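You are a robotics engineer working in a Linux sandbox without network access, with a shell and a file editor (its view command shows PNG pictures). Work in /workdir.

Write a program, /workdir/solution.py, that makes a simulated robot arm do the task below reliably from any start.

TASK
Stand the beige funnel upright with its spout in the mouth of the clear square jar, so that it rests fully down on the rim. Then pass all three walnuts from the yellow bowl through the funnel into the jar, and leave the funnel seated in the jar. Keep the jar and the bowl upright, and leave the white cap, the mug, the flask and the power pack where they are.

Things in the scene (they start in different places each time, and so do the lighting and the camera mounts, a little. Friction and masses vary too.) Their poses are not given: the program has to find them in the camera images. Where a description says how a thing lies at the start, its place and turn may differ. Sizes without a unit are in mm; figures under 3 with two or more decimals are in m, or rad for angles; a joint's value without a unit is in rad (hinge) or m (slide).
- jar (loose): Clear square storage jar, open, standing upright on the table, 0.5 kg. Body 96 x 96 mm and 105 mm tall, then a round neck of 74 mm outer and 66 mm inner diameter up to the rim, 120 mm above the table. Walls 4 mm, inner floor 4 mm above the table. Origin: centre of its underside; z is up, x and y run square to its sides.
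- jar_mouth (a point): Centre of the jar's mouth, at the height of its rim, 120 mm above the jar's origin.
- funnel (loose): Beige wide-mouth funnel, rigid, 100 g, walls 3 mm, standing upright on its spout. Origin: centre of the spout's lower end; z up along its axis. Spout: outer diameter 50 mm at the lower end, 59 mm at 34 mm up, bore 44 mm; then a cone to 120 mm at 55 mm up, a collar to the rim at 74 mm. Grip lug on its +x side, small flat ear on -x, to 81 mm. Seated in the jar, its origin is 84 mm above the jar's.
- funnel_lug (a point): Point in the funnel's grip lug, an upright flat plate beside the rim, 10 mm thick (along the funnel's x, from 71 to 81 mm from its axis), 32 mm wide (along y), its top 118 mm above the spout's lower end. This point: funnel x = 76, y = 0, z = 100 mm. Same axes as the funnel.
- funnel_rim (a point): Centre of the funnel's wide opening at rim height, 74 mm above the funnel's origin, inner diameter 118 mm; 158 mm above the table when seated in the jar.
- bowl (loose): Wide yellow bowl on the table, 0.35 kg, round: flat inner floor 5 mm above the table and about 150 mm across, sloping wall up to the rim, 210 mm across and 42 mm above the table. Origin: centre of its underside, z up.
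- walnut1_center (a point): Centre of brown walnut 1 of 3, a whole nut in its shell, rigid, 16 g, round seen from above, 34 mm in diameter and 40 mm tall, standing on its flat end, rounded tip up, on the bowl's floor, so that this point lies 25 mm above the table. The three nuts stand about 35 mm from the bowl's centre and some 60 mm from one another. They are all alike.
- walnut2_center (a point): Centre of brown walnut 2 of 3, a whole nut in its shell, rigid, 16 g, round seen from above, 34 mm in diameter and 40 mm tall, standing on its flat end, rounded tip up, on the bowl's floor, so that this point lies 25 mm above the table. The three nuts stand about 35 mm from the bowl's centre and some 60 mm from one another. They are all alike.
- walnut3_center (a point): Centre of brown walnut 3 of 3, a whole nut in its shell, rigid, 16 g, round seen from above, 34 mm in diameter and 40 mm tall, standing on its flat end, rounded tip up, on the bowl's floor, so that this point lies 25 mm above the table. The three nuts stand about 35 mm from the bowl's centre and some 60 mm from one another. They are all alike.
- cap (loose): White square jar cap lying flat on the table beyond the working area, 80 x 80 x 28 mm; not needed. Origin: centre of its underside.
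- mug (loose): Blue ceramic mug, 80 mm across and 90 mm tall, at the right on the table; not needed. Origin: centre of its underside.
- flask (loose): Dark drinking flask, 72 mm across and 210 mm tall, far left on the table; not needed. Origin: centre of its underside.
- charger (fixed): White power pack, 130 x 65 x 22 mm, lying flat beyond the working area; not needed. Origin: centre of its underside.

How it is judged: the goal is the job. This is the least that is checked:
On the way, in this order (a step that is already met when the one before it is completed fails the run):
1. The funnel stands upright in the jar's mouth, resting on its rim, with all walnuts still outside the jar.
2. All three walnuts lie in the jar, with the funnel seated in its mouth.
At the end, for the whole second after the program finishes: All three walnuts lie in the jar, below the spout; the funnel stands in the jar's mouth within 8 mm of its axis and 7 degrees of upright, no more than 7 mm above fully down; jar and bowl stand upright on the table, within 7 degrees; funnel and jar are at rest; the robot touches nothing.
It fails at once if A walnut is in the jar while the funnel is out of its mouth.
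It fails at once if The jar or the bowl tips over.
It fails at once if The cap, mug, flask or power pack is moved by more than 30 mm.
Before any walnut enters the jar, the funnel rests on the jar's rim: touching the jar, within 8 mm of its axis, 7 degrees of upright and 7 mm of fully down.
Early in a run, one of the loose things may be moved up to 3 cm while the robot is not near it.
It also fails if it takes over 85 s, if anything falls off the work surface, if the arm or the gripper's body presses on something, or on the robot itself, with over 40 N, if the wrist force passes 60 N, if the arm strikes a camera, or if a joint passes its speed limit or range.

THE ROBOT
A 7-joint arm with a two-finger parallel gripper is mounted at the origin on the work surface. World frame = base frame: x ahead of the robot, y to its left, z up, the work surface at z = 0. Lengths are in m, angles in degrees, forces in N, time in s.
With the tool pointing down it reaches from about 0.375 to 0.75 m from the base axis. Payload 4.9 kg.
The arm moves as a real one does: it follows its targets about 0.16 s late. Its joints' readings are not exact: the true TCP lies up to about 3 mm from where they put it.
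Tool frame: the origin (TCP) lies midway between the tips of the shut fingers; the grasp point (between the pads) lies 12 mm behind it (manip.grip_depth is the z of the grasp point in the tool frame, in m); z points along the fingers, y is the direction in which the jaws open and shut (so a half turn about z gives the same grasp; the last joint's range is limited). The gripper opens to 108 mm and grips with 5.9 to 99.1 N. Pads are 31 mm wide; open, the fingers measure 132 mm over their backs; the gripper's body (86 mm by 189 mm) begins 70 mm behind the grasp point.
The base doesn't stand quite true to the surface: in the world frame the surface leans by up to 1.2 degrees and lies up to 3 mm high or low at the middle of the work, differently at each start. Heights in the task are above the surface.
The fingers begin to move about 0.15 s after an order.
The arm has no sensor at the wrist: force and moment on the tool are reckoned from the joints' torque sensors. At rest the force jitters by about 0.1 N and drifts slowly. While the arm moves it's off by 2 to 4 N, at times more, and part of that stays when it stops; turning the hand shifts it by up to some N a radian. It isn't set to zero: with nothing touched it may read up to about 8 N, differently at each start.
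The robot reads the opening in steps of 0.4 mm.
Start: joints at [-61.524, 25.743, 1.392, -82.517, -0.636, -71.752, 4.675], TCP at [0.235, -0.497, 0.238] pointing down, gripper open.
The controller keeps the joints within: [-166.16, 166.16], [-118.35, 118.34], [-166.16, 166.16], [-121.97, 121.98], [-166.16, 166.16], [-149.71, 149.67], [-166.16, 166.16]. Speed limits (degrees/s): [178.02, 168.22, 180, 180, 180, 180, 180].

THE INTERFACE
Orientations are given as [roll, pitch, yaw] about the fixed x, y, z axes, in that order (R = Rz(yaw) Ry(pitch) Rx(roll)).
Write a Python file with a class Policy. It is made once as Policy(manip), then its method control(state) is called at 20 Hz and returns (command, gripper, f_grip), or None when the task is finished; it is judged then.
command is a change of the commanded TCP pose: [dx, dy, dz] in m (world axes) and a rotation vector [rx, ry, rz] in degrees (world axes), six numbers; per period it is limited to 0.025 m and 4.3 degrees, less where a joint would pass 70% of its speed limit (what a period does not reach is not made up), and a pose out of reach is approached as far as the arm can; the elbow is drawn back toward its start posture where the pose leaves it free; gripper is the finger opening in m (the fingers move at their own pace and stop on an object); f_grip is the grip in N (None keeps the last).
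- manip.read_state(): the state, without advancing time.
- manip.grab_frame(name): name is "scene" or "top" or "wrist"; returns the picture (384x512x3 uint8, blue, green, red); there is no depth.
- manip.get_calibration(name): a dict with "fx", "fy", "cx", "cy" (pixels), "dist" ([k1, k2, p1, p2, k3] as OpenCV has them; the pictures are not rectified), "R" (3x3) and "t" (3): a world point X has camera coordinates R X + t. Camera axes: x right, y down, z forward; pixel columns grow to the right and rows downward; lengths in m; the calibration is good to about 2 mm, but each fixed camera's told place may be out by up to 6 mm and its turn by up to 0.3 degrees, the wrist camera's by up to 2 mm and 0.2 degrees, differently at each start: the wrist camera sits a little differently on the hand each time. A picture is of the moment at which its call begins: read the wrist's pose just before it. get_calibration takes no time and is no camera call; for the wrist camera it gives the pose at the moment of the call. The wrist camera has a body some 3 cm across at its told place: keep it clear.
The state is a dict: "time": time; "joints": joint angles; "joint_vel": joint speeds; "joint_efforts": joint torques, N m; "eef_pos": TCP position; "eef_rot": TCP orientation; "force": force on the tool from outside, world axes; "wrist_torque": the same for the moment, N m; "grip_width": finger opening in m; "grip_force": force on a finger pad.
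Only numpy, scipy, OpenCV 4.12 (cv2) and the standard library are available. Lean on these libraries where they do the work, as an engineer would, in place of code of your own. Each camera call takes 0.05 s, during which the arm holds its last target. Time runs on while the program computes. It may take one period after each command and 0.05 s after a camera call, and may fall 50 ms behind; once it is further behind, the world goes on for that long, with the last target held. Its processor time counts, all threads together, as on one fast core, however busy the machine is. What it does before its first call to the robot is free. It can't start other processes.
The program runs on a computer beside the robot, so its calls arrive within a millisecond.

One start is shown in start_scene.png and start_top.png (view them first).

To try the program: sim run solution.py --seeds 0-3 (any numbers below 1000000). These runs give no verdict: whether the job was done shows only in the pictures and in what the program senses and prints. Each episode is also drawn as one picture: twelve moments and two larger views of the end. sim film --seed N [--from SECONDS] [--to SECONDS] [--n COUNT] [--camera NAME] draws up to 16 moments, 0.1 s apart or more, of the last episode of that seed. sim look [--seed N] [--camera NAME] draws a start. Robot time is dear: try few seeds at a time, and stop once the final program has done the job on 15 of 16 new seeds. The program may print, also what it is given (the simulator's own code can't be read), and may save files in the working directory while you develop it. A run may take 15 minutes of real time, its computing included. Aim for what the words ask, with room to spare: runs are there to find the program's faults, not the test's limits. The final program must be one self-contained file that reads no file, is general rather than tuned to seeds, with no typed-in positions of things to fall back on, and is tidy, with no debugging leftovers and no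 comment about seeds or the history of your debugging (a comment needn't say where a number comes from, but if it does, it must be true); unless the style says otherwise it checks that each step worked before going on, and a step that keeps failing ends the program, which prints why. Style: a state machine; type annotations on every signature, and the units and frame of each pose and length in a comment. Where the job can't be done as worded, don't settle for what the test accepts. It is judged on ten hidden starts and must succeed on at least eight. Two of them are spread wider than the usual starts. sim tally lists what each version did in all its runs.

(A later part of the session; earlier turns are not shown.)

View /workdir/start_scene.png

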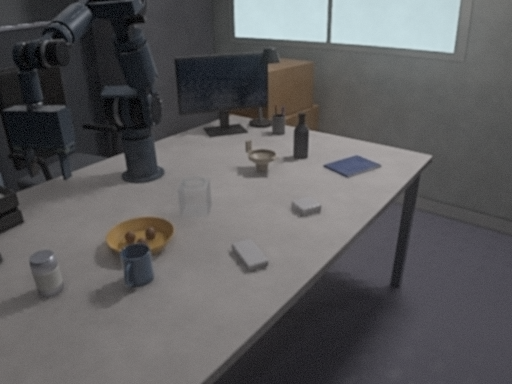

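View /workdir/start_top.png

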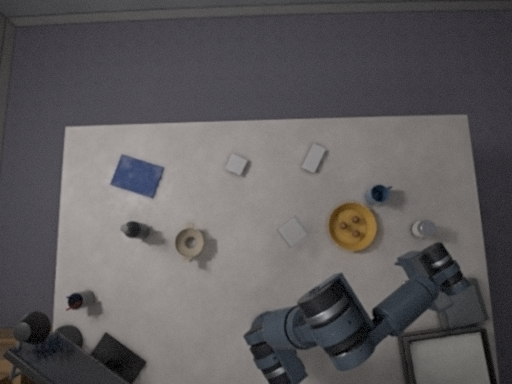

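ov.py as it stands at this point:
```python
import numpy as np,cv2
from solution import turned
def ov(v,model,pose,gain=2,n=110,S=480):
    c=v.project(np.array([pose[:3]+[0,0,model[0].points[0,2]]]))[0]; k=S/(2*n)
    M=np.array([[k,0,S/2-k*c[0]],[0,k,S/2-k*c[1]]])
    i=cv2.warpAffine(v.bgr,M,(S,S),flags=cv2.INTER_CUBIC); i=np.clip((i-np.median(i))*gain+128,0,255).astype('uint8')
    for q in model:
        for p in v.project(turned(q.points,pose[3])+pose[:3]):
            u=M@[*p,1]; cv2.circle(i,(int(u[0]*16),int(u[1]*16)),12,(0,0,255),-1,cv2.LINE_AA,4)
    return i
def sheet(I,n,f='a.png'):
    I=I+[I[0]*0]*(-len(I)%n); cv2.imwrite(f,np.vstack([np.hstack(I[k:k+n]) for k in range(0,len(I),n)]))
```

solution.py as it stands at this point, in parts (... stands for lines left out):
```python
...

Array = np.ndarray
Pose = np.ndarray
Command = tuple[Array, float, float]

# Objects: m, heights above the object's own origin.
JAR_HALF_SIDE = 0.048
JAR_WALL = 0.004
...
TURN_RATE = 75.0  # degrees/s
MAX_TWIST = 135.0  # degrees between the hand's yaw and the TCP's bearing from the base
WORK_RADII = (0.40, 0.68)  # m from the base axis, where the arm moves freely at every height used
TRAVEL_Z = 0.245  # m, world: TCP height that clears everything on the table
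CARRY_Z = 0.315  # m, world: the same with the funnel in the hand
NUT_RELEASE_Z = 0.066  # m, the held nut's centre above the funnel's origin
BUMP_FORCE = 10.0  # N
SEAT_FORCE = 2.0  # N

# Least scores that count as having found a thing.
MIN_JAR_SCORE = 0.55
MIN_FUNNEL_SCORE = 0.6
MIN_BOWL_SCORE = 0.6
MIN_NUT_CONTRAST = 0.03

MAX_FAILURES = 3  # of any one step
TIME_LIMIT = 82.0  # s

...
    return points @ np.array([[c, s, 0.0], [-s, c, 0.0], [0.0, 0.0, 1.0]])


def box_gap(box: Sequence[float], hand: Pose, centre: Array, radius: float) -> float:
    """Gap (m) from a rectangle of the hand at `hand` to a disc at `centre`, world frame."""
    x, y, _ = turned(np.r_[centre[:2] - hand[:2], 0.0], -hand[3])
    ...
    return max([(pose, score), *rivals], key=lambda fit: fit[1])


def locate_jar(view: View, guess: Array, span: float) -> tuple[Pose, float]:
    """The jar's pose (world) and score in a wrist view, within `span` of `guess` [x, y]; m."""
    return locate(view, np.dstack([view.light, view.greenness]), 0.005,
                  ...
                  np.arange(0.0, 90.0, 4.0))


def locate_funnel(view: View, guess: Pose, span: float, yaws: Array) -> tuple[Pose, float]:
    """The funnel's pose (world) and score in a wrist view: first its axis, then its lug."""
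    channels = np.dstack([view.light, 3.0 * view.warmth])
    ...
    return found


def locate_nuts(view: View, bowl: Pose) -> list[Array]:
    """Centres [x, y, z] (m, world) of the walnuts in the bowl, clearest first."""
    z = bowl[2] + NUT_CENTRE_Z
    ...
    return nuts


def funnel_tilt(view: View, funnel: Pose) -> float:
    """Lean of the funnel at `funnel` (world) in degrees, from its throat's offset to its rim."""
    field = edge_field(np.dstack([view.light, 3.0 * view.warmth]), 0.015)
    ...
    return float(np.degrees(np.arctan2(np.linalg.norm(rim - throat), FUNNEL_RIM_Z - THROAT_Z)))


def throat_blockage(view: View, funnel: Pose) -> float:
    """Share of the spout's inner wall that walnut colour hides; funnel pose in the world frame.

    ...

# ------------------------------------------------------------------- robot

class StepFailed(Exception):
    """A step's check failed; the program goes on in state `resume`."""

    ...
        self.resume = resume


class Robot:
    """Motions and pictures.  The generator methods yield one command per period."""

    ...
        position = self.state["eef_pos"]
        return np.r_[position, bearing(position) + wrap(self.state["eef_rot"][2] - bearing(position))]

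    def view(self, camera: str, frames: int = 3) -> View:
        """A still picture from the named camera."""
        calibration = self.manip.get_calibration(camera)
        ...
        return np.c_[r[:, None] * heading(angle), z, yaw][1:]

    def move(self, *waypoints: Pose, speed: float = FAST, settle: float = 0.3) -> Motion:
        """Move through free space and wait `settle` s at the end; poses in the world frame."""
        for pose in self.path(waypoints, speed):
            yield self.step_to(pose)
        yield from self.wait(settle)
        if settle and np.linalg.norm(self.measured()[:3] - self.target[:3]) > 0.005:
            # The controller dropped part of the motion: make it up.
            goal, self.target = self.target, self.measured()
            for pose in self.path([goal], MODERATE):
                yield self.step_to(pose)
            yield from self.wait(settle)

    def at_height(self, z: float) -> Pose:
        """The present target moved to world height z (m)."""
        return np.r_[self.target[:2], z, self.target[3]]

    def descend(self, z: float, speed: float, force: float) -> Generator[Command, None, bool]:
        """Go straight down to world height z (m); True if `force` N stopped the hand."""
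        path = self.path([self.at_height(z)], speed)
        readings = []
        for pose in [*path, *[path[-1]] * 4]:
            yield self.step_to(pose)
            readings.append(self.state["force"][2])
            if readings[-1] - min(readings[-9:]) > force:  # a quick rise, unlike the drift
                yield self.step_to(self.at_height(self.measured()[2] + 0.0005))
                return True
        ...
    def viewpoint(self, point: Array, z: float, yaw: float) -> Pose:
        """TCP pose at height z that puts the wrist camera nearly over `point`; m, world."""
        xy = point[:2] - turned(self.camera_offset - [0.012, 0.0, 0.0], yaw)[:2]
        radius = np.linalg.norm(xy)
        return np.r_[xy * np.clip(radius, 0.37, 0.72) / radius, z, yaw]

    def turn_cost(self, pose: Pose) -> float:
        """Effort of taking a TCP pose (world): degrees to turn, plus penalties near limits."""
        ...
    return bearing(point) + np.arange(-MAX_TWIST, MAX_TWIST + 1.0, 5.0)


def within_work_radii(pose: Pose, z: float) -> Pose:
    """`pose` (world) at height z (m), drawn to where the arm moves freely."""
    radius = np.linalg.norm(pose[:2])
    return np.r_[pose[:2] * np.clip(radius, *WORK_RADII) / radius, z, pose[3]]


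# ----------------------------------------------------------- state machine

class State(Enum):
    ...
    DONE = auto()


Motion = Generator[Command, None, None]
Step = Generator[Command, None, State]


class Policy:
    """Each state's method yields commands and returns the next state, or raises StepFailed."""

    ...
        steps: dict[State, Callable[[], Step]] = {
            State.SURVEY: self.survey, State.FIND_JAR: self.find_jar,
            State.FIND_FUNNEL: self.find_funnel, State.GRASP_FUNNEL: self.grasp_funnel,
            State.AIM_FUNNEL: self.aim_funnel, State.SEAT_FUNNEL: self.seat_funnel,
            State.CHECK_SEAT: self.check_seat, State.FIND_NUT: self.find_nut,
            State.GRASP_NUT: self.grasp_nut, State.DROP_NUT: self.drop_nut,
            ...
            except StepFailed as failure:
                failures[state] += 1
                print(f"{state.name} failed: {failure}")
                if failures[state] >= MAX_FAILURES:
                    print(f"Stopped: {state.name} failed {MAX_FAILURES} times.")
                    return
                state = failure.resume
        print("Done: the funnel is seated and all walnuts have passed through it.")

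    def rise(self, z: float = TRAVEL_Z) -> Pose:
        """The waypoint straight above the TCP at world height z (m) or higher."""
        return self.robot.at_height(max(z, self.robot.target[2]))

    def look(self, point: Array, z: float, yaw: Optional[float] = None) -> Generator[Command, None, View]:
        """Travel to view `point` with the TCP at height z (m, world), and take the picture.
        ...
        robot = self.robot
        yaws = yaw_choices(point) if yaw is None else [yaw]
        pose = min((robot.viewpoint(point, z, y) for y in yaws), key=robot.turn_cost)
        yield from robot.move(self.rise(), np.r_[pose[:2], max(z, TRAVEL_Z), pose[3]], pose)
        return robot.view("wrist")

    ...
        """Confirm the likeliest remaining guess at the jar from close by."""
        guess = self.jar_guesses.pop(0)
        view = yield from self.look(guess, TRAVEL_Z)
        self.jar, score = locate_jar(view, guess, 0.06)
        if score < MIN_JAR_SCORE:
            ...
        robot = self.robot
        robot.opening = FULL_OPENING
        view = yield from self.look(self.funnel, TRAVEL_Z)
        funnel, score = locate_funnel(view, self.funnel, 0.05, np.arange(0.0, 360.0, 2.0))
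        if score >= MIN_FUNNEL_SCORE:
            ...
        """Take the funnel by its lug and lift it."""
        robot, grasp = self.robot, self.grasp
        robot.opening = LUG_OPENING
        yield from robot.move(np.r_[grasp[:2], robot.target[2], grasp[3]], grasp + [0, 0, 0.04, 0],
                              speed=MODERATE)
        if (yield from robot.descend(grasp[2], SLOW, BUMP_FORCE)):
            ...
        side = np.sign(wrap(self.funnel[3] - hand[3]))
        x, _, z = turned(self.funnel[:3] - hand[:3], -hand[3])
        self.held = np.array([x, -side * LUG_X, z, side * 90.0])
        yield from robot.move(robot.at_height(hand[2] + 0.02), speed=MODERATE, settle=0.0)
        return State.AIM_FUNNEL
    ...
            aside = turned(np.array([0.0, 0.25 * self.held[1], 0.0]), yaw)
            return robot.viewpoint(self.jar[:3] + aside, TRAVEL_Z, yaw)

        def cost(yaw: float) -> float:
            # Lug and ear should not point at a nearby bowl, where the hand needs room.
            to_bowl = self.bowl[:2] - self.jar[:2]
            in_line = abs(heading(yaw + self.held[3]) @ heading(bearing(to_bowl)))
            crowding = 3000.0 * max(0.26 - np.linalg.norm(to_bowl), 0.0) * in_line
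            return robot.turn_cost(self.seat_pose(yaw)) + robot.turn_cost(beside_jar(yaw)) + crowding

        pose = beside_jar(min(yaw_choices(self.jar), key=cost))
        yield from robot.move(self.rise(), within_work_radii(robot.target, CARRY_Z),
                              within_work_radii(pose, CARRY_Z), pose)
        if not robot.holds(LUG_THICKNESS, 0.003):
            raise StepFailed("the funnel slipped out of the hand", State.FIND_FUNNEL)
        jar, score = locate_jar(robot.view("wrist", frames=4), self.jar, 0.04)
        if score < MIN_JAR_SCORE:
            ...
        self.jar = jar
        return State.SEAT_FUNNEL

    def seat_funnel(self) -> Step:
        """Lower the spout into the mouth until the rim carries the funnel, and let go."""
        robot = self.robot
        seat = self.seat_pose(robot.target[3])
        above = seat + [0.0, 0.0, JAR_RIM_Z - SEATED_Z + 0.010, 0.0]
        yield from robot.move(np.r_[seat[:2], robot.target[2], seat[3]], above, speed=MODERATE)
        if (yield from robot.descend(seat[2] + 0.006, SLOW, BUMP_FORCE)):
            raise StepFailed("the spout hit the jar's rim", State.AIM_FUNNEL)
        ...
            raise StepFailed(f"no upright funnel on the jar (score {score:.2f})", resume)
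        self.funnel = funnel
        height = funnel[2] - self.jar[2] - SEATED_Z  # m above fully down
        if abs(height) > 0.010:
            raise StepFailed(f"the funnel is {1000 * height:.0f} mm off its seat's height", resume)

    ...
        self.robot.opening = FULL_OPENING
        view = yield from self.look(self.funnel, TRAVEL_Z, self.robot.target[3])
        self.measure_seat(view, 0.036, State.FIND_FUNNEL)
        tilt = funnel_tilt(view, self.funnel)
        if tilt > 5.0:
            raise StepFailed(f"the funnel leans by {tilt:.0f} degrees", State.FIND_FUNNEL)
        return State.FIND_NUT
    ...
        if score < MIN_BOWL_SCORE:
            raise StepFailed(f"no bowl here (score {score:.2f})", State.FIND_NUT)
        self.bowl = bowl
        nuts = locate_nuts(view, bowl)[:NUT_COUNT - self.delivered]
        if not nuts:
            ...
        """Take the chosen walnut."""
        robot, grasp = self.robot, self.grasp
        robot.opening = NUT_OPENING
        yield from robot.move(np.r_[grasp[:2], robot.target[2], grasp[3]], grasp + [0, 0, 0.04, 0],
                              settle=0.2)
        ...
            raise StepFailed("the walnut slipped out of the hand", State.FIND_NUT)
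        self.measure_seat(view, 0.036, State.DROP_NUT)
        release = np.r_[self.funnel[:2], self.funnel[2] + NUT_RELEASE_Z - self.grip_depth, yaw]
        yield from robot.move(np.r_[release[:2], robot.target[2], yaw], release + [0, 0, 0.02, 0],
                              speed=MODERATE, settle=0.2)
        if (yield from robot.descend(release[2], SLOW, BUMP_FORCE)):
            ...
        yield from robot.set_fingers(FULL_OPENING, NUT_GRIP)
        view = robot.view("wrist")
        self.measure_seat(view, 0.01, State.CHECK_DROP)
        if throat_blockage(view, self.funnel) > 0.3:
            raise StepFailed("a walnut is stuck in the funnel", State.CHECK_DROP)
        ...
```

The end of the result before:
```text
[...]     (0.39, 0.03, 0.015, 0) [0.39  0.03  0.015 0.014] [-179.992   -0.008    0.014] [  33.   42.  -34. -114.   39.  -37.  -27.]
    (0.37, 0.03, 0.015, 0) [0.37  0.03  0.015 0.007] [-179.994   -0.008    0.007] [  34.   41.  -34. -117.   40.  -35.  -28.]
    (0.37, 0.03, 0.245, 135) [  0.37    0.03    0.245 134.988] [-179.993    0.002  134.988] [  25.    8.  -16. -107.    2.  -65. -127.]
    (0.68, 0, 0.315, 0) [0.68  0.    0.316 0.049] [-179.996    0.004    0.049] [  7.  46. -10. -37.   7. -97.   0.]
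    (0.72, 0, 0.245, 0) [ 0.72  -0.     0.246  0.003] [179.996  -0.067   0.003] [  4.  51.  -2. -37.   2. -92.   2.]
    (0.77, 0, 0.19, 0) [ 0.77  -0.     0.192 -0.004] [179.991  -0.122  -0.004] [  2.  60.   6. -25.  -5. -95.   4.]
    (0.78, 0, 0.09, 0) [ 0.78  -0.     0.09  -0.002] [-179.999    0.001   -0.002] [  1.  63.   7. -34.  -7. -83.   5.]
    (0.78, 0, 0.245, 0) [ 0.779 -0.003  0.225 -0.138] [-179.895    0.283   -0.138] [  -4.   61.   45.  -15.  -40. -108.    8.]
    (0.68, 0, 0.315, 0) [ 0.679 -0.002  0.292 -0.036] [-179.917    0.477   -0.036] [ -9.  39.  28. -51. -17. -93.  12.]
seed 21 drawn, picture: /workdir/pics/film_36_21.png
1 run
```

```bash
cd /workdir; python3 - <<'E'
s=open('solution.py').read()
def rep(a,b):
    global s
    assert a in s,a
    s=s.replace(a,b)
rep('''# Least scores that count as having found a thing.
MIN_JAR_SCORE = 0.55
MIN_FUNNEL_SCORE = 0.6
MIN_BOWL_SCORE = 0.6
MIN_NUT_CONTRAST = 0.03

''','''# Checks.
MIN_FIT_SCORE = 0.7  # least edge score that counts as having found a thing
MIN_NUT_CONTRAST = 0.03  # in View.brownness
MAX_SEAT_ERROR = 0.008  # m, measured height of the funnel against its seat
MAX_TILT = 5.0  # degrees
''')
for n in('JAR','FUNNEL','BOWL'): s=s.replace(f'MIN_{n}_SCORE','MIN_FIT_SCORE')
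rep("abs(height) > 0.010","abs(height) > MAX_SEAT_ERROR"); rep("tilt > 5.0","tilt > MAX_TILT")
rep("Motion = Generator[Command, None, None]\nStep","Step")
rep("Command = tuple[Array, float, float]\n","Command = tuple[Array, float, float]\nMotion = Generator[Command, None, None]\n")
a=s.index("class StepFailed"); b=s.index("class Robot")
blk=s[a:b]; s=s[:a]+s[b:]
rep("class Policy:",blk+"class Policy:")
rep('''    def rise(self, z: float = TRAVEL_Z) -> Pose:
        """The waypoint straight above the TCP at world height z (m) or higher."""
        return self.robot.at_height(max(z, self.robot.target[2]))
''','''    def rise(self) -> Pose:
        """The waypoint (world) above the TCP from which the hand can travel."""
        pose = self.robot.at_height(max(TRAVEL_Z, self.robot.target[2]))
        return within_radii(pose, 0.0, TRAVEL_REACH)
''')
a=s.index("def within_work_radii"); b=s.index("# ----------------------------------------------------------- state")
s=s[:a]+s[b:]
rep('''def box_gap(''','''def within_radii(pose: Pose, least: float, most: float) -> Pose:
    """`pose` (world), shifted along its bearing to `least`..`most` m from the base axis."""
    radius = np.linalg.norm(pose[:2])
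    return np.r_[pose[:2] * np.clip(radius, least, most) / radius, pose[2:]]


def at_height(pose: Pose, z: float) -> Pose:
    """`pose` moved straight up or down to height z; m, world frame."""
    return np.r_[pose[:2], z, pose[3]]


def box_gap(''')
rep('''    def at_height(self, z: float) -> Pose:
        """The present target moved to world height z (m)."""
        return np.r_[self.target[:2], z, self.target[3]]

''','')
rep("self.robot.at_height(","at_height(self.robot.target, "); rep("robot.at_height(","at_height(robot.target, "); rep("self.at_height(","at_height(self.target, ")
rep("np.r_[pose[:2], max(z, TRAVEL_Z), pose[3]]","at_height(pose, max(z, TRAVEL_Z))")
rep("np.r_[grasp[:2], robot.target[2], grasp[3]]","at_height(grasp, robot.target[2])")
rep("np.r_[seat[:2], robot.target[2], seat[3]]","at_height(seat, robot.target[2])")
rep("np.r_[release[:2], robot.target[2], yaw]","at_height(release, robot.target[2])")
rep('''        radius = np.linalg.norm(xy)
        return np.r_[xy * np.clip(radius, 0.37, 0.72) / radius, z, yaw]
''','''        return within_radii(np.r_[xy, z, yaw], *VIEW_RADII)
''')
rep('''TRAVEL_Z = 0.245''','''VIEW_RADII = (0.36, 0.72)  # m from the base axis, limits for taking pictures
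TRAVEL_REACH = 0.745  # m from the base axis, limit at TRAVEL_Z
TRAVEL_Z = 0.245''')
rep('''        yield from robot.move(self.rise(), within_work_radii(robot.target, CARRY_Z),
                              within_work_radii(pose, CARRY_Z), pose)
''','''        aloft = [within_radii(at_height(p, CARRY_Z), *WORK_RADII) for p in (robot.target, pose)]
        yield from robot.move(self.rise(), *aloft, pose)
''')
a=s.index("        def cost(yaw"); b=s.index("        pose = beside_jar(min(")
s=s[:a]+'''        def cost(yaw: float) -> float:
            hand = beside_jar(yaw)
            funnel = hand[:2] + turned(self.held[:3], yaw)[:2]
            near_flask = max(0.16 - np.linalg.norm(funnel - self.flask), 0.0)  # m
            # Lug and ear should not point at a nearby bowl, where the hand needs room.
            to_bowl = self.bowl[:2] - self.jar[:2]
            in_line = abs(heading(yaw + self.held[3]) @ heading(bearing(to_bowl)))
            near_bowl = max(0.26 - np.linalg.norm(to_bowl), 0.0) * in_line  # m
            return (robot.turn_cost(self.seat_pose(yaw)) + robot.turn_cost(hand)
                    + 30000.0 * near_flask + 3000.0 * near_bowl)

'''+s[b:]
rep('''                if failures[state] >= MAX_FAILURES:''','''                yield from self.robot.move(self.rise(), speed=MODERATE)
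                if failures[state] >= MAX_FAILURES:''')
rep('''        if settle and np.linalg.norm(self.measured()[:3] - self.target[:3]) > 0.005:
            # The controller dropped part of the motion: make it up.
''','''        if not settle or self.on_target():
            return
        yield from self.wait(0.4)
        if not self.on_target():  # the controller dropped part of the motion: make it up
''')
rep('''    def view(self, camera''','''    def on_target(self) -> bool:
        """Whether the TCP is within 4 mm of its target."""
        return bool(np.linalg.norm(self.measured()[:3] - self.target[:3]) < 0.004)

    def view(self, camera''')
rep('''        """Move through free space and wait `settle` s at the end; poses in the world frame."""''','''        """Move through free space at `speed` m/s, then wait `settle` s; poses in the world frame."""''')
open('solution.py','w').write(s)
E
awk 'length>100{print FILENAME": "FNR": "length}' solution.py; sed -n '/^class Robot/,$p' solution.py
cat > ends.py <<'E'
from solution import *
from ov import *
import pickle,sys,re
I=[]
for l in open(sys.argv[1]):
    m=re.match(r'seed (\d+): ',l)
    if m: seed=m[1]
    m=re.search(r'key (\d+)',l)
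    if not m: continue
    L=pickle.load(open(f'd/run_{m[1]}.pkl','rb')); o=L['obj']
    v=View(*L['end']['scene']); c=v.project(np.array([o['jar'][:3]+[0,0,.09]]))[0]
    M=np.array([[3.4,0,110-3.4*c[0]],[0,3.4,140-3.4*c[1]]]); a=np.clip(cv2.warpAffine(v.bgr,M,(220,280),flags=cv2.INTER_CUBIC)*1.3,0,255).astype('uint8')
    w=View(*L['calls'][-1][1]); b=ov(w,FUNNEL_MODEL[3:4],o['funnel']*[1,1,1,1],gain=1.5,n=110,S=280)
    c=w.project(np.array([o['funnel'][:3]+[0,0,.05]]))[0]; M=np.array([[1.9,0,110-1.9*c[0]],[0,1.9,140-1.9*c[1]]]); b=np.clip(cv2.warpAffine(w.bgr,M,(220,280),flags=cv2.INTER_CUBIC)*1.3,0,255).astype('uint8')
    cv2.putText(a,seed,(4,20),0,.7,(0,0,255),2); I.append(np.hstack([a,b]))
    C=L['calls']; g=lambda n:[c[3] for c in C if c[0]==n]
    seat=[r[0] for r in g('locate_funnel')[2:]]
    print(seed,'jar %.2f fun %.2f bowl %.2f'%tuple(min(r[1] for r in g('locate_'+n)) for n in('jar','funnel','bowl')),'dzjar %.1f'%(1e3*(g('locate_jar')[-1][0][2]-g('locate_jar')[-2][0][2])),
      'seat dz',np.round([1e3*(f(p[2] for p in seat)-o['jar'][2]-.084) for f in(min,max)],1),'dxy %.1f'%max(1e3*np.linalg.norm(p[:2]-o['jar'][:2]) for p in seat),'tilt',np.round(g('funnel_tilt'),1),'blk %.2f'%max(g('throat_blockage')),'nuts',[len(n) for n in g('locate_nuts')],
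      'touch %.1f'%(1e3*(min(st['eef_pos'][2] for c,st,t in L['trace'] if c=='seat_funnel')+o['held'][2]-o['jar'][2]-.084)),'j7 %.0f'%max(abs(st['joints'][6]) for c,st,t in L['trace']))
sheet(I,4)
E
cat solution.py dev_tail.py > dev.py; sim run dev.py --seeds 3,5,10,12,13,17 > r1.txt; grep -E "ran|peaks|fail|Stop|Done|rror" r1.txt; python3 ends.py r1.txt
```

View /workdir/a.png

```text
solution.py: 443: 102
solution.py: 483: 101
solution.py: 625: 106
solution.py: 788: 101
class Robot:
    """Motions and pictures.  The generator methods yield one command per period."""

    def __init__(self, manip: Any) -> None:
        self.manip = manip
        self.state: dict[str, Any] = manip.read_state()
        self.opening = FULL_OPENING  # m
        self.grip = NUT_GRIP  # N
        self.target: Pose = self.measured()  # commanded TCP pose, world
        camera = manip.get_calibration("wrist")
        place = -np.array(camera["R"]).T @ np.array(camera["t"])  # m, world
        # The wrist camera's place from the TCP: m, in world axes when the hand's yaw is zero.
        self.camera_offset = turned(place - self.target[:3], -self.target[3])

    def measured(self) -> Pose:
        """The TCP's pose (world), with its yaw within half a turn of its bearing."""
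        position = self.state["eef_pos"]
        return np.r_[position, bearing(position) + wrap(self.state["eef_rot"][2] - bearing(position))]

    def on_target(self) -> bool:
        """Whether the TCP is within 4 mm of its target."""
        return bool(np.linalg.norm(self.measured()[:3] - self.target[:3]) < 0.004)

    def view(self, camera: str, frames: int = 3) -> View:
        """A still picture from the named camera."""
        calibration = self.manip.get_calibration(camera)
        return View(calibration, [self.manip.grab_frame(camera) for _ in range(frames)])

    def wait(self, seconds: float) -> Motion:
        """Hold the target."""
        for _ in range(round(seconds / PERIOD)):
            yield np.zeros(6), self.opening, self.grip

    def step_to(self, pose: Pose) -> Command:
        """The command that shifts the target to a nearby pose (world)."""
        change, self.target = pose - self.target, pose
        return np.r_[change[:3], 0.0, 0.0, change[3]], self.opening, self.grip

    def path(self, waypoints: Sequence[Pose], speed: float) -> Array:
        """One pose (world) per period through `waypoints`, at up to `speed` m/s.

        The path swings about the base axis, and its corners and ends are smoothed.
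        """
        polar = np.array([[np.hypot(*p[:2]), bearing(p), p[2], p[3]]
                          for p in (self.target, *waypoints)])
        radius, swing, rise, turn = np.diff(polar, axis=0).T
        arc = np.radians(swing) * np.maximum(polar[:-1, 0], polar[1:, 0])
        durations = np.max([np.linalg.norm([radius, arc, rise], axis=0) / speed,
                            np.abs(turn) / TURN_RATE, np.abs(turn - swing) / TURN_RATE], axis=0)
        knots = np.r_[0.0, np.cumsum(durations + 1e-6)]
        window = 7 if speed > SLOW else 3  # periods
        times = PERIOD * np.arange(1 - window, knots[-1] / PERIOD + window)
        r, angle, z, yaw = (np.convolve(np.interp(times, knots, column), np.ones(window) / window,
                                        "valid") for column in polar.T)
        return np.c_[r[:, None] * heading(angle), z, yaw][1:]

    def move(self, *waypoints: Pose, speed: float = FAST, settle: float = 0.3) -> Motion:
        """Move through free space at `speed` m/s, then wait `settle` s; poses in the world frame."""
        for pose in self.path(waypoints, speed):
            yield self.step_to(pose)
        yield from self.wait(settle)
        if not settle or self.on_target():
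            return
        yield from self.wait(0.4)
        if not self.on_target():  # the controller dropped part of the motion: make it up
            goal, self.target = self.target, self.measured()
            for pose in self.path([goal], MODERATE):
                yield self.step_to(pose)
            yield from self.wait(settle)

    def descend(self, z: float, speed: float, force: float) -> Generator[Command, None, bool]:
        """Go straight down to world height z (m); True if `force` N stopped the hand."""
        path = self.path([at_height(self.target, z)], speed)
        readings = []
        for pose in [*path, *[path[-1]] * 4]:
            yield self.step_to(pose)
            readings.append(self.state["force"][2])
            if readings[-1] - min(readings[-9:]) > force:  # a quick rise, unlike the drift
                yield self.step_to(at_height(self.target, self.measured()[2] + 0.0005))
                return True
        return False

    def set_fingers(self, opening: float, grip: float) -> Motion:
        """Order an opening (m) and grip (N), and wait until the fingers stop."""
        self.opening, self.grip = opening, grip
        yield from self.wait(0.25)
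        for _ in range(20):
            before = self.state["grip_width"]
            yield from self.wait(0.1)
            if abs(self.state["grip_width"] - before) < 0.0005:
                return

    def holds(self, width: float, tolerance: float) -> bool:
        """Whether the fingers have stopped on something `width` m wide."""
        return abs(self.state["grip_width"] - width) < tolerance

    def viewpoint(self, point: Array, z: float, yaw: float) -> Pose:
        """TCP pose at height z that puts the wrist camera nearly over `point`; m, world."""
        xy = point[:2] - turned(self.camera_offset - [0.012, 0.0, 0.0], yaw)[:2]
        return within_radii(np.r_[xy, z, yaw], *VIEW_RADII)

    def turn_cost(self, pose: Pose) -> float:
        """Effort of taking a TCP pose (world): degrees to turn, plus penalties near limits."""
        twist = pose[3] - bearing(pose)
        radius = np.linalg.norm(pose[:2])
        overreach = max(WORK_RADII[0] - radius, radius - WORK_RADII[1], 0.0)
        return (abs(twist - self.target[3] + bearing(self.target)) + 0.5 * abs(twist)
                + 100.0 * max(abs(twist) - MAX_TWIST, 0.0) + 5000.0 * overreach)


def yaw_choices(point: Array) -> Array:
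    """Yaws (degrees, world) that the hand can take near `point`."""
    return bearing(point) + np.arange(-MAX_TWIST, MAX_TWIST + 1.0, 5.0)


# ----------------------------------------------------------- state machine

class State(Enum):
    SURVEY = auto()
    FIND_JAR = auto()
    FIND_FUNNEL = auto()
    GRASP_FUNNEL = auto()
    AIM_FUNNEL = auto()
    SEAT_FUNNEL = auto()
    CHECK_SEAT = auto()
    FIND_NUT = auto()
    GRASP_NUT = auto()
    DROP_NUT = auto()
    CHECK_DROP = auto()
    DONE = auto()


Step = Generator[Command, None, State]


class StepFailed(Exception):
    """A step's check failed; the program goes on in state `resume`."""

    def __init__(self, reason: str, resume: State) -> None:
        super().__init__(reason)
        self.resume = resume


class Policy:
    """Each state's method yields commands and returns the next state, or raises StepFailed."""

    def __init__(self, manip: Any) -> None:
        cv2.setNumThreads(1)
        self.robot = Robot(manip)
        self.grip_depth = -manip.grip_depth  # m from the TCP up to the grasp point
        # Latest estimates, world frame: poses, and [x, y] in m for the mug and the flask.
        self.jar: Pose = np.zeros(4)
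        self.funnel: Pose = np.zeros(4)
        self.bowl: Pose = np.zeros(4)
        self.mug: Array = np.zeros(2)
        self.flask: Array = np.zeros(2)
        self.jar_guesses: list[Pose] = []
        self.grasp: Pose = np.zeros(4)  # TCP pose of the next grasp, world
        self.held: Pose = np.zeros(4)  # the funnel from the TCP: m, and yaw, with hand yaw zero
        self.delivered = 0
        self.commands = self.run()

    def control(self, state: dict[str, Any]) -> Optional[Command]:
        """One period of the state machine; None ends the program."""
        self.robot.state = state
        if state["time"] > TIME_LIMIT:
            print(f"Stopped: out of time with {self.delivered} walnut(s) delivered.")
            return None
        return next(self.commands, None)

    def run(self) -> Motion:
        """Go from state to state until the job is done or one step keeps failing."""
        steps: dict[State, Callable[[], Step]] = {
            State.SURVEY: self.survey, State.FIND_JAR: self.find_jar,
            State.FIND_FUNNEL: self.find_funnel, State.GRASP_FUNNEL: self.grasp_funnel,
            State.AIM_FUNNEL: self.aim_funnel, State.SEAT_FUNNEL: self.seat_funnel,
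            State.CHECK_SEAT: self.check_seat, State.FIND_NUT: self.find_nut,
            State.GRASP_NUT: self.grasp_nut, State.DROP_NUT: self.drop_nut,
            State.CHECK_DROP: self.check_drop}
        failures: Counter[State] = Counter()
        state = State.SURVEY
        while state is not State.DONE:
            try:
                state = yield from steps[state]()
            except StepFailed as failure:
                failures[state] += 1
                print(f"{state.name} failed: {failure}")
                yield from self.robot.move(self.rise(), speed=MODERATE)
                if failures[state] >= MAX_FAILURES:
                    print(f"Stopped: {state.name} failed {MAX_FAILURES} times.")
                    return
                state = failure.resume
        print("Done: the funnel is seated and all walnuts have passed through it.")

    def rise(self) -> Pose:
        """The waypoint (world) above the TCP from which the hand can travel."""
        pose = at_height(self.robot.target, max(TRAVEL_Z, self.robot.target[2]))
        return within_radii(pose, 0.0, TRAVEL_REACH)

    def look(self, point: Array, z: float, yaw: Optional[float] = None) -> Generator[Command, None, View]:
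        """Travel to view `point` with the TCP at height z (m, world), and take the picture.

        Without a `yaw`, the most convenient one is used.
        """
        robot = self.robot
        yaws = yaw_choices(point) if yaw is None else [yaw]
        pose = min((robot.viewpoint(point, z, y) for y in yaws), key=robot.turn_cost)
        yield from robot.move(self.rise(), at_height(pose, max(z, TRAVEL_Z)), pose)
        return robot.view("wrist")

    def survey(self) -> Step:
        """Place everything roughly from the top camera."""
        view = self.robot.view("top", frames=6)
        warmth = view.warmth - np.median(view.plan(view.warmth, TABLE_LO, TABLE_HI, 0.0, 0.01))
        bowl, yellow = find_disc(view, np.maximum(warmth, 0.0), BOWL_RADIUS, BOWL_RIM_Z,
                                 TABLE_LO, TABLE_HI)
        funnel, beige = find_disc(view, np.clip(warmth, 0.0, 0.2), FUNNEL_RADIUS, FUNNEL_RIM_Z,
                                  TABLE_LO, TABLE_HI, [(bowl, 0.15)])
        yield from self.robot.wait(PERIOD)
        if yellow < 0.15 or beige < 0.03:
            raise StepFailed("the bowl or the funnel is not in the top view", State.SURVEY)
        self.bowl, self.funnel = np.r_[bowl, 0.0, 0.0], np.r_[funnel, 0.0, 0.0]
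        # The mug is the blue disc on the right, the flask the dark, colourless one on the left.
        self.mug, _ = find_disc(view, np.maximum(-warmth, 0.0), MUG_RADIUS, 0.07,
                                TABLE_LO, TABLE_HI * [1, 0])
        self.flask, _ = find_disc(view, -view.light - 2.0 * np.abs(warmth), FLASK_RADIUS, 0.13,
                                  TABLE_LO * [1, 0], TABLE_HI, [(bowl, 0.12), (funnel, 0.08)])
        self.jar_guesses = jar_candidates(
            view, [(bowl, 0.14), (funnel, 0.10), (self.mug, 0.08), (self.flask, 0.08)])
        return State.FIND_JAR

    def find_jar(self) -> Step:
        """Confirm the likeliest remaining guess at the jar from close by."""
        guess = self.jar_guesses.pop(0)
        view = yield from self.look(guess, TRAVEL_Z)
        self.jar, score = locate_jar(view, guess, 0.06)
        if score < MIN_FIT_SCORE:
            raise StepFailed(f"no jar here (score {score:.2f})", State.FIND_JAR)
        return State.FIND_FUNNEL

    def lug_grasp(self) -> Pose:
        """TCP pose (world) that takes the funnel's lug by its flat faces."""
        lug = self.funnel[:3] + turned(np.array([LUG_X, 0.0, LUG_GRASP_Z]), self.funnel[3])
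        poses = [np.r_[lug[:2], lug[2] - self.grip_depth,
                       bearing(lug) + wrap(self.funnel[3] + side - bearing(lug))]
                 for side in (-90.0, 90.0)]
        return min(poses, key=self.robot.turn_cost)

    def find_funnel(self) -> Step:
        """Find the funnel's lug, then measure again with the hand turned for the grasp."""
        robot = self.robot
        robot.opening = FULL_OPENING
        view = yield from self.look(self.funnel, TRAVEL_Z)
        funnel, score = locate_funnel(view, self.funnel, 0.05, np.arange(0.0, 360.0, 2.0))
        if score >= MIN_FIT_SCORE:
            self.funnel = funnel
            view = yield from self.look(funnel, funnel[2] + 0.19, self.lug_grasp()[3])
            funnel, score = locate_funnel(view, funnel, 0.036, np.arange(0.0, 360.0, 2.0))
        if score < MIN_FIT_SCORE:
            raise StepFailed(f"no upright funnel here (score {score:.2f})", State.FIND_FUNNEL)
        self.funnel = funnel
        self.grasp = self.lug_grasp()
        return State.GRASP_FUNNEL

    def grasp_funnel(self) -> Step:
        """Take the funnel by its lug and lift it."""
        robot, grasp = self.robot, self.grasp
        robot.opening = LUG_OPENING
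        yield from robot.move(at_height(grasp, robot.target[2]), grasp + [0, 0, 0.04, 0],
                              speed=MODERATE)
        if (yield from robot.descend(grasp[2], SLOW, BUMP_FORCE)):
            raise StepFailed("the hand bumped on the way down to the lug", State.FIND_FUNNEL)
        yield from robot.set_fingers(0.0, LUG_GRIP)
        if not robot.holds(LUG_THICKNESS, 0.003):
            yield from robot.set_fingers(LUG_OPENING, LUG_GRIP)
            raise StepFailed("the fingers missed the lug", State.FIND_FUNNEL)
        # The pads square the lug to the hand and centre it between them.
        hand = robot.measured()
        side = np.sign(wrap(self.funnel[3] - hand[3]))
        x, _, z = turned(self.funnel[:3] - hand[:3], -hand[3])
        self.held = np.array([x, -side * LUG_X, z, side * 90.0])
        yield from robot.move(at_height(robot.target, hand[2] + 0.02), speed=MODERATE, settle=0.0)
        return State.AIM_FUNNEL

    def seat_pose(self, yaw: float) -> Pose:
        """TCP pose (world) at which the held funnel rests in the jar."""
        return np.r_[self.jar[:3] + [0.0, 0.0, SEATED_Z] - turned(self.held[:3], yaw), yaw]

    def aim_funnel(self) -> Step:
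        """Carry the funnel beside the jar and measure the jar past it."""
        robot = self.robot

        def beside_jar(yaw: float) -> Pose:
            aside = turned(np.array([0.0, 0.25 * self.held[1], 0.0]), yaw)
            return robot.viewpoint(self.jar[:3] + aside, TRAVEL_Z, yaw)

        def cost(yaw: float) -> float:
            hand = beside_jar(yaw)
            funnel = hand[:2] + turned(self.held[:3], yaw)[:2]
            near_flask = max(0.16 - np.linalg.norm(funnel - self.flask), 0.0)  # m
            # Lug and ear should not point at a nearby bowl, where the hand needs room.
            to_bowl = self.bowl[:2] - self.jar[:2]
            in_line = abs(heading(yaw + self.held[3]) @ heading(bearing(to_bowl)))
            near_bowl = max(0.26 - np.linalg.norm(to_bowl), 0.0) * in_line  # m
            return (robot.turn_cost(self.seat_pose(yaw)) + robot.turn_cost(hand)
                    + 30000.0 * near_flask + 3000.0 * near_bowl)

        pose = beside_jar(min(yaw_choices(self.jar), key=cost))
        aloft = [within_radii(at_height(p, CARRY_Z), *WORK_RADII) for p in (robot.target, pose)]
        yield from robot.move(self.rise(), *aloft, pose)
        if not robot.holds(LUG_THICKNESS, 0.003):
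            raise StepFailed("the funnel slipped out of the hand", State.FIND_FUNNEL)
        jar, score = locate_jar(robot.view("wrist", frames=4), self.jar, 0.04)
        if score < MIN_FIT_SCORE:
            raise StepFailed(f"lost sight of the jar (score {score:.2f})", State.AIM_FUNNEL)
        self.jar = jar
        return State.SEAT_FUNNEL

    def seat_funnel(self) -> Step:
        """Lower the spout into the mouth until the rim carries the funnel, and let go."""
        robot = self.robot
        seat = self.seat_pose(robot.target[3])
        above = seat + [0.0, 0.0, JAR_RIM_Z - SEATED_Z + 0.010, 0.0]
        yield from robot.move(at_height(seat, robot.target[2]), above, speed=MODERATE)
        if (yield from robot.descend(seat[2] + 0.006, SLOW, BUMP_FORCE)):
            raise StepFailed("the spout hit the jar's rim", State.AIM_FUNNEL)
        if not (yield from robot.descend(seat[2] - 0.010, CREEP, SEAT_FORCE)):
            raise StepFailed("the funnel did not meet the jar's rim", State.AIM_FUNNEL)
        yield from robot.wait(0.2)
        hand = robot.measured()
        self.funnel = np.r_[hand[:3] + turned(self.held[:3], hand[3]), hand[3] + self.held[3]]
        yield from robot.set_fingers(LUG_OPENING, LUG_GRIP)
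        yield from robot.move(self.rise(), speed=MODERATE, settle=0.0)
        return State.CHECK_SEAT

    def measure_seat(self, view: View, span: float, resume: State) -> None:
        """Update the seated funnel's pose, searching `span` m about the last one."""
        funnel, score = locate_funnel(view, self.funnel, span,
                                      self.funnel[3] + np.arange(-20.0, 21.0, 2.0))
        if score < MIN_FIT_SCORE:
            raise StepFailed(f"no upright funnel on the jar (score {score:.2f})", resume)
        self.funnel = funnel
        height = funnel[2] - self.jar[2] - SEATED_Z  # m above fully down
        if abs(height) > MAX_SEAT_ERROR:
            raise StepFailed(f"the funnel is {1000 * height:.0f} mm off its seat's height", resume)

    def check_seat(self) -> Step:
        """Make sure that the funnel sits square in the mouth before any walnut is moved."""
        self.robot.opening = FULL_OPENING
        view = yield from self.look(self.funnel, TRAVEL_Z, self.robot.target[3])
        self.measure_seat(view, 0.036, State.FIND_FUNNEL)
        tilt = funnel_tilt(view, self.funnel)
        if tilt > MAX_TILT:
            raise StepFailed(f"the funnel leans by {tilt:.0f} degrees", State.FIND_FUNNEL)
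        return State.FIND_NUT

    def nut_grasp_cost(self, hand: Pose, others: Sequence[Array]) -> float:
        """Cost of a TCP pose (world) for a walnut: effort, and lack of room around the hand."""
        along = heading(self.funnel[3])
        tall = [(self.funnel[:2], FUNNEL_RADIUS), (self.funnel[:2] + 0.07 * along, 0.02),
                (self.funnel[:2] - 0.07 * along, 0.02), (self.jar[:2], 1.42 * JAR_HALF_SIDE),
                (self.flask, FLASK_RADIUS + 0.015)]
        lack = [0.025 - box_gap(box, hand, *disc) for box in (BODY_BOX, CAMERA_BOX) for disc in tall]
        lack.append(0.025 - box_gap(BODY_BOX, hand, self.mug, MUG_RADIUS + 0.015))
        for box in FINGER_BOXES:
            lack += [0.010 - box_gap(box, hand, other, NUT_RADIUS) for other in others]
            corners = turned(np.array([[x, y, 0.0] for x in box[:2] for y in box[2:]]), hand[3])
            spread = np.linalg.norm(corners[:, :2] + hand[:2] - self.bowl[:2], axis=1).max()
            lack.append(spread - BOWL_FLOOR_RADIUS)
        return self.robot.turn_cost(hand) + 30000.0 * np.maximum(lack, 0.0).sum()

    def find_nut(self) -> Step:
        """Measure the bowl and its walnuts, and choose the grasp with the most room."""
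        self.robot.opening = FULL_OPENING
        view = yield from self.look(self.bowl, TRAVEL_Z)
        bowl, score = locate_bowl(view, self.bowl, 0.05)
        if score < MIN_FIT_SCORE:
            raise StepFailed(f"no bowl here (score {score:.2f})", State.FIND_NUT)
        self.bowl = bowl
        nuts = locate_nuts(view, bowl)[:NUT_COUNT - self.delivered]
        if not nuts:
            raise StepFailed("no walnut in the bowl", State.FIND_NUT)
        options = [(np.r_[nut - [0.0, 0.0, self.grip_depth], yaw], nuts[:i] + nuts[i + 1:])
                   for i, nut in enumerate(nuts) for yaw in yaw_choices(nut)]
        self.grasp, _ = min(options, key=lambda option: self.nut_grasp_cost(*option))
        return State.GRASP_NUT

    def grasp_nut(self) -> Step:
        """Take the chosen walnut."""
        robot, grasp = self.robot, self.grasp
        robot.opening = NUT_OPENING
        yield from robot.move(at_height(grasp, robot.target[2]), grasp + [0, 0, 0.04, 0],
                              settle=0.2)
        if (yield from robot.descend(grasp[2], SLOW, BUMP_FORCE)):
            raise StepFailed("the hand bumped on the way down to a walnut", State.FIND_NUT)
        yield from robot.set_fingers(0.0, NUT_GRIP)
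        if not robot.holds(2.0 * NUT_RADIUS, 0.008):
            yield from robot.set_fingers(NUT_OPENING, NUT_GRIP)
            raise StepFailed("the fingers missed the walnut", State.FIND_NUT)
        return State.DROP_NUT

    def drop_nut(self) -> Step:
        """Measure the funnel again, lower the walnut to its throat and let go."""
        robot = self.robot
        # The long side of the gripper's body stays clear of the lug.
        yaws = [yaw for yaw in yaw_choices(self.funnel)
                if abs(heading(yaw) @ heading(self.funnel[3])) > 0.75]
        yaw = min(yaws, key=lambda y: robot.turn_cost(robot.viewpoint(self.funnel, TRAVEL_Z, y)))
        view = yield from self.look(self.funnel, TRAVEL_Z, yaw)
        if not robot.holds(2.0 * NUT_RADIUS, 0.008):
            raise StepFailed("the walnut slipped out of the hand", State.FIND_NUT)
        self.measure_seat(view, 0.036, State.DROP_NUT)
        release = np.r_[self.funnel[:2], self.funnel[2] + NUT_RELEASE_Z - self.grip_depth, yaw]
        yield from robot.move(at_height(release, robot.target[2]), release + [0, 0, 0.02, 0],
                              speed=MODERATE, settle=0.2)
        if (yield from robot.descend(release[2], SLOW, BUMP_FORCE)):
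            raise StepFailed("the hand bumped the funnel", State.DROP_NUT)
        yield from robot.set_fingers(robot.state["grip_width"] + 0.012, NUT_GRIP)
        self.delivered += 1
        return State.CHECK_DROP

    def check_drop(self) -> Step:
        """Rise out of the funnel and make sure that it is still seated and empty."""
        robot = self.robot
        yield from robot.move(self.rise(), settle=0.0)
        yield from robot.set_fingers(FULL_OPENING, NUT_GRIP)
        view = robot.view("wrist")
        self.measure_seat(view, 0.01, State.CHECK_DROP)
        if throat_blockage(view, self.funnel) > 0.3:
            raise StepFailed("a walnut is stuck in the funnel", State.CHECK_DROP)
        return State.DONE if self.delivered == NUT_COUNT else State.FIND_NUT
seed 3: ran (58.76 s, 0.66 s of it while the program computed)
  peaks (forces smoothed over 0.04 s; joint_speed as a share of its limit): {'wrist_N': 3.16, 'joint_speed': 0.41}
    Done: the funnel is seated and all walnuts have passed through it.
seed 5: ran (65.36 s, 0.66 s of it while the program computed)
  peaks (forces smoothed over 0.04 s; joint_speed as a share of its limit): {'wrist_N': 2.32, 'joint_speed': 0.27}
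    Done: the funnel is seated and all walnuts have passed through it.
seed 10: ran (62.92 s, 0.62 s of it while the program computed)
  peaks (forces smoothed over 0.04 s; joint_speed as a share of its limit): {'wrist_N': 2.69, 'joint_speed': 0.4}
    Done: the funnel is seated and all walnuts have passed through it.
seed 12: ran (58.66 s, 0.66 s of it while the program computed)
  peaks (forces smoothed over 0.04 s; joint_speed as a share of its limit): {'wrist_N': 3.05, 'joint_speed': 0.29}
    Done: the funnel is seated and all walnuts have passed through it.
seed 13: ran (61.05 s, 0.55 s of it while the program computed)
  peaks (forces smoothed over 0.04 s; joint_speed as a share of its limit): {'wrist_N': 3.24, 'joint_speed': 0.41}
    Done: the funnel is seated and all walnuts have passed through it.
seed 17: ran (58.08 s, 0.53 s of it while the program computed)
  peaks (forces smoothed over 0.04 s; joint_speed as a share of its limit): {'wrist_N': 3.15, 'joint_speed': 0.41}
    Done: the funnel is seated and all walnuts have passed through it.
3 jar 1.17 fun 1.14 bowl 1.29 dzjar -0.7 seat dz [-0.6  0.8] dxy 2.2 tilt [0.8] blk 0.00 nuts [3, 2, 1] touch -1.7 j7 82
5 jar 1.23 fun 1.11 bowl 1.40 dzjar -0.5 seat dz [-2.1 -0.5] dxy 3.4 tilt [1.2] blk 0.00 nuts [3, 2, 1] touch -1.4 j7 127
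10 jar 1.20 fun 0.96 bowl 1.43 dzjar 0.5 seat dz [-2.  -0.3] dxy 2.3 tilt [1.7] blk 0.00 nuts [3, 2, 1] touch -2.5 j7 94
12 jar 1.21 fun 0.97 bowl 1.39 dzjar 0.1 seat dz [-2.2 -0.6] dxy 2.1 tilt [0.9] blk 0.00 nuts [3, 2, 1] touch -3.0 j7 81
13 jar 1.27 fun 1.13 bowl 1.42 dzjar -0.2 seat dz [-1.1  0.2] dxy 1.9 tilt [0.8] blk 0.00 nuts [3, 2, 1] touch -0.8 j7 66
17 jar 1.27 fun 1.09 bowl 1.41 dzjar -0.1 seat dz [-2.1 -0.5] dxy 3.4 tilt [0.9] blk 0.00 nuts [3, 2, 1] touch 0.0 j7 84
```

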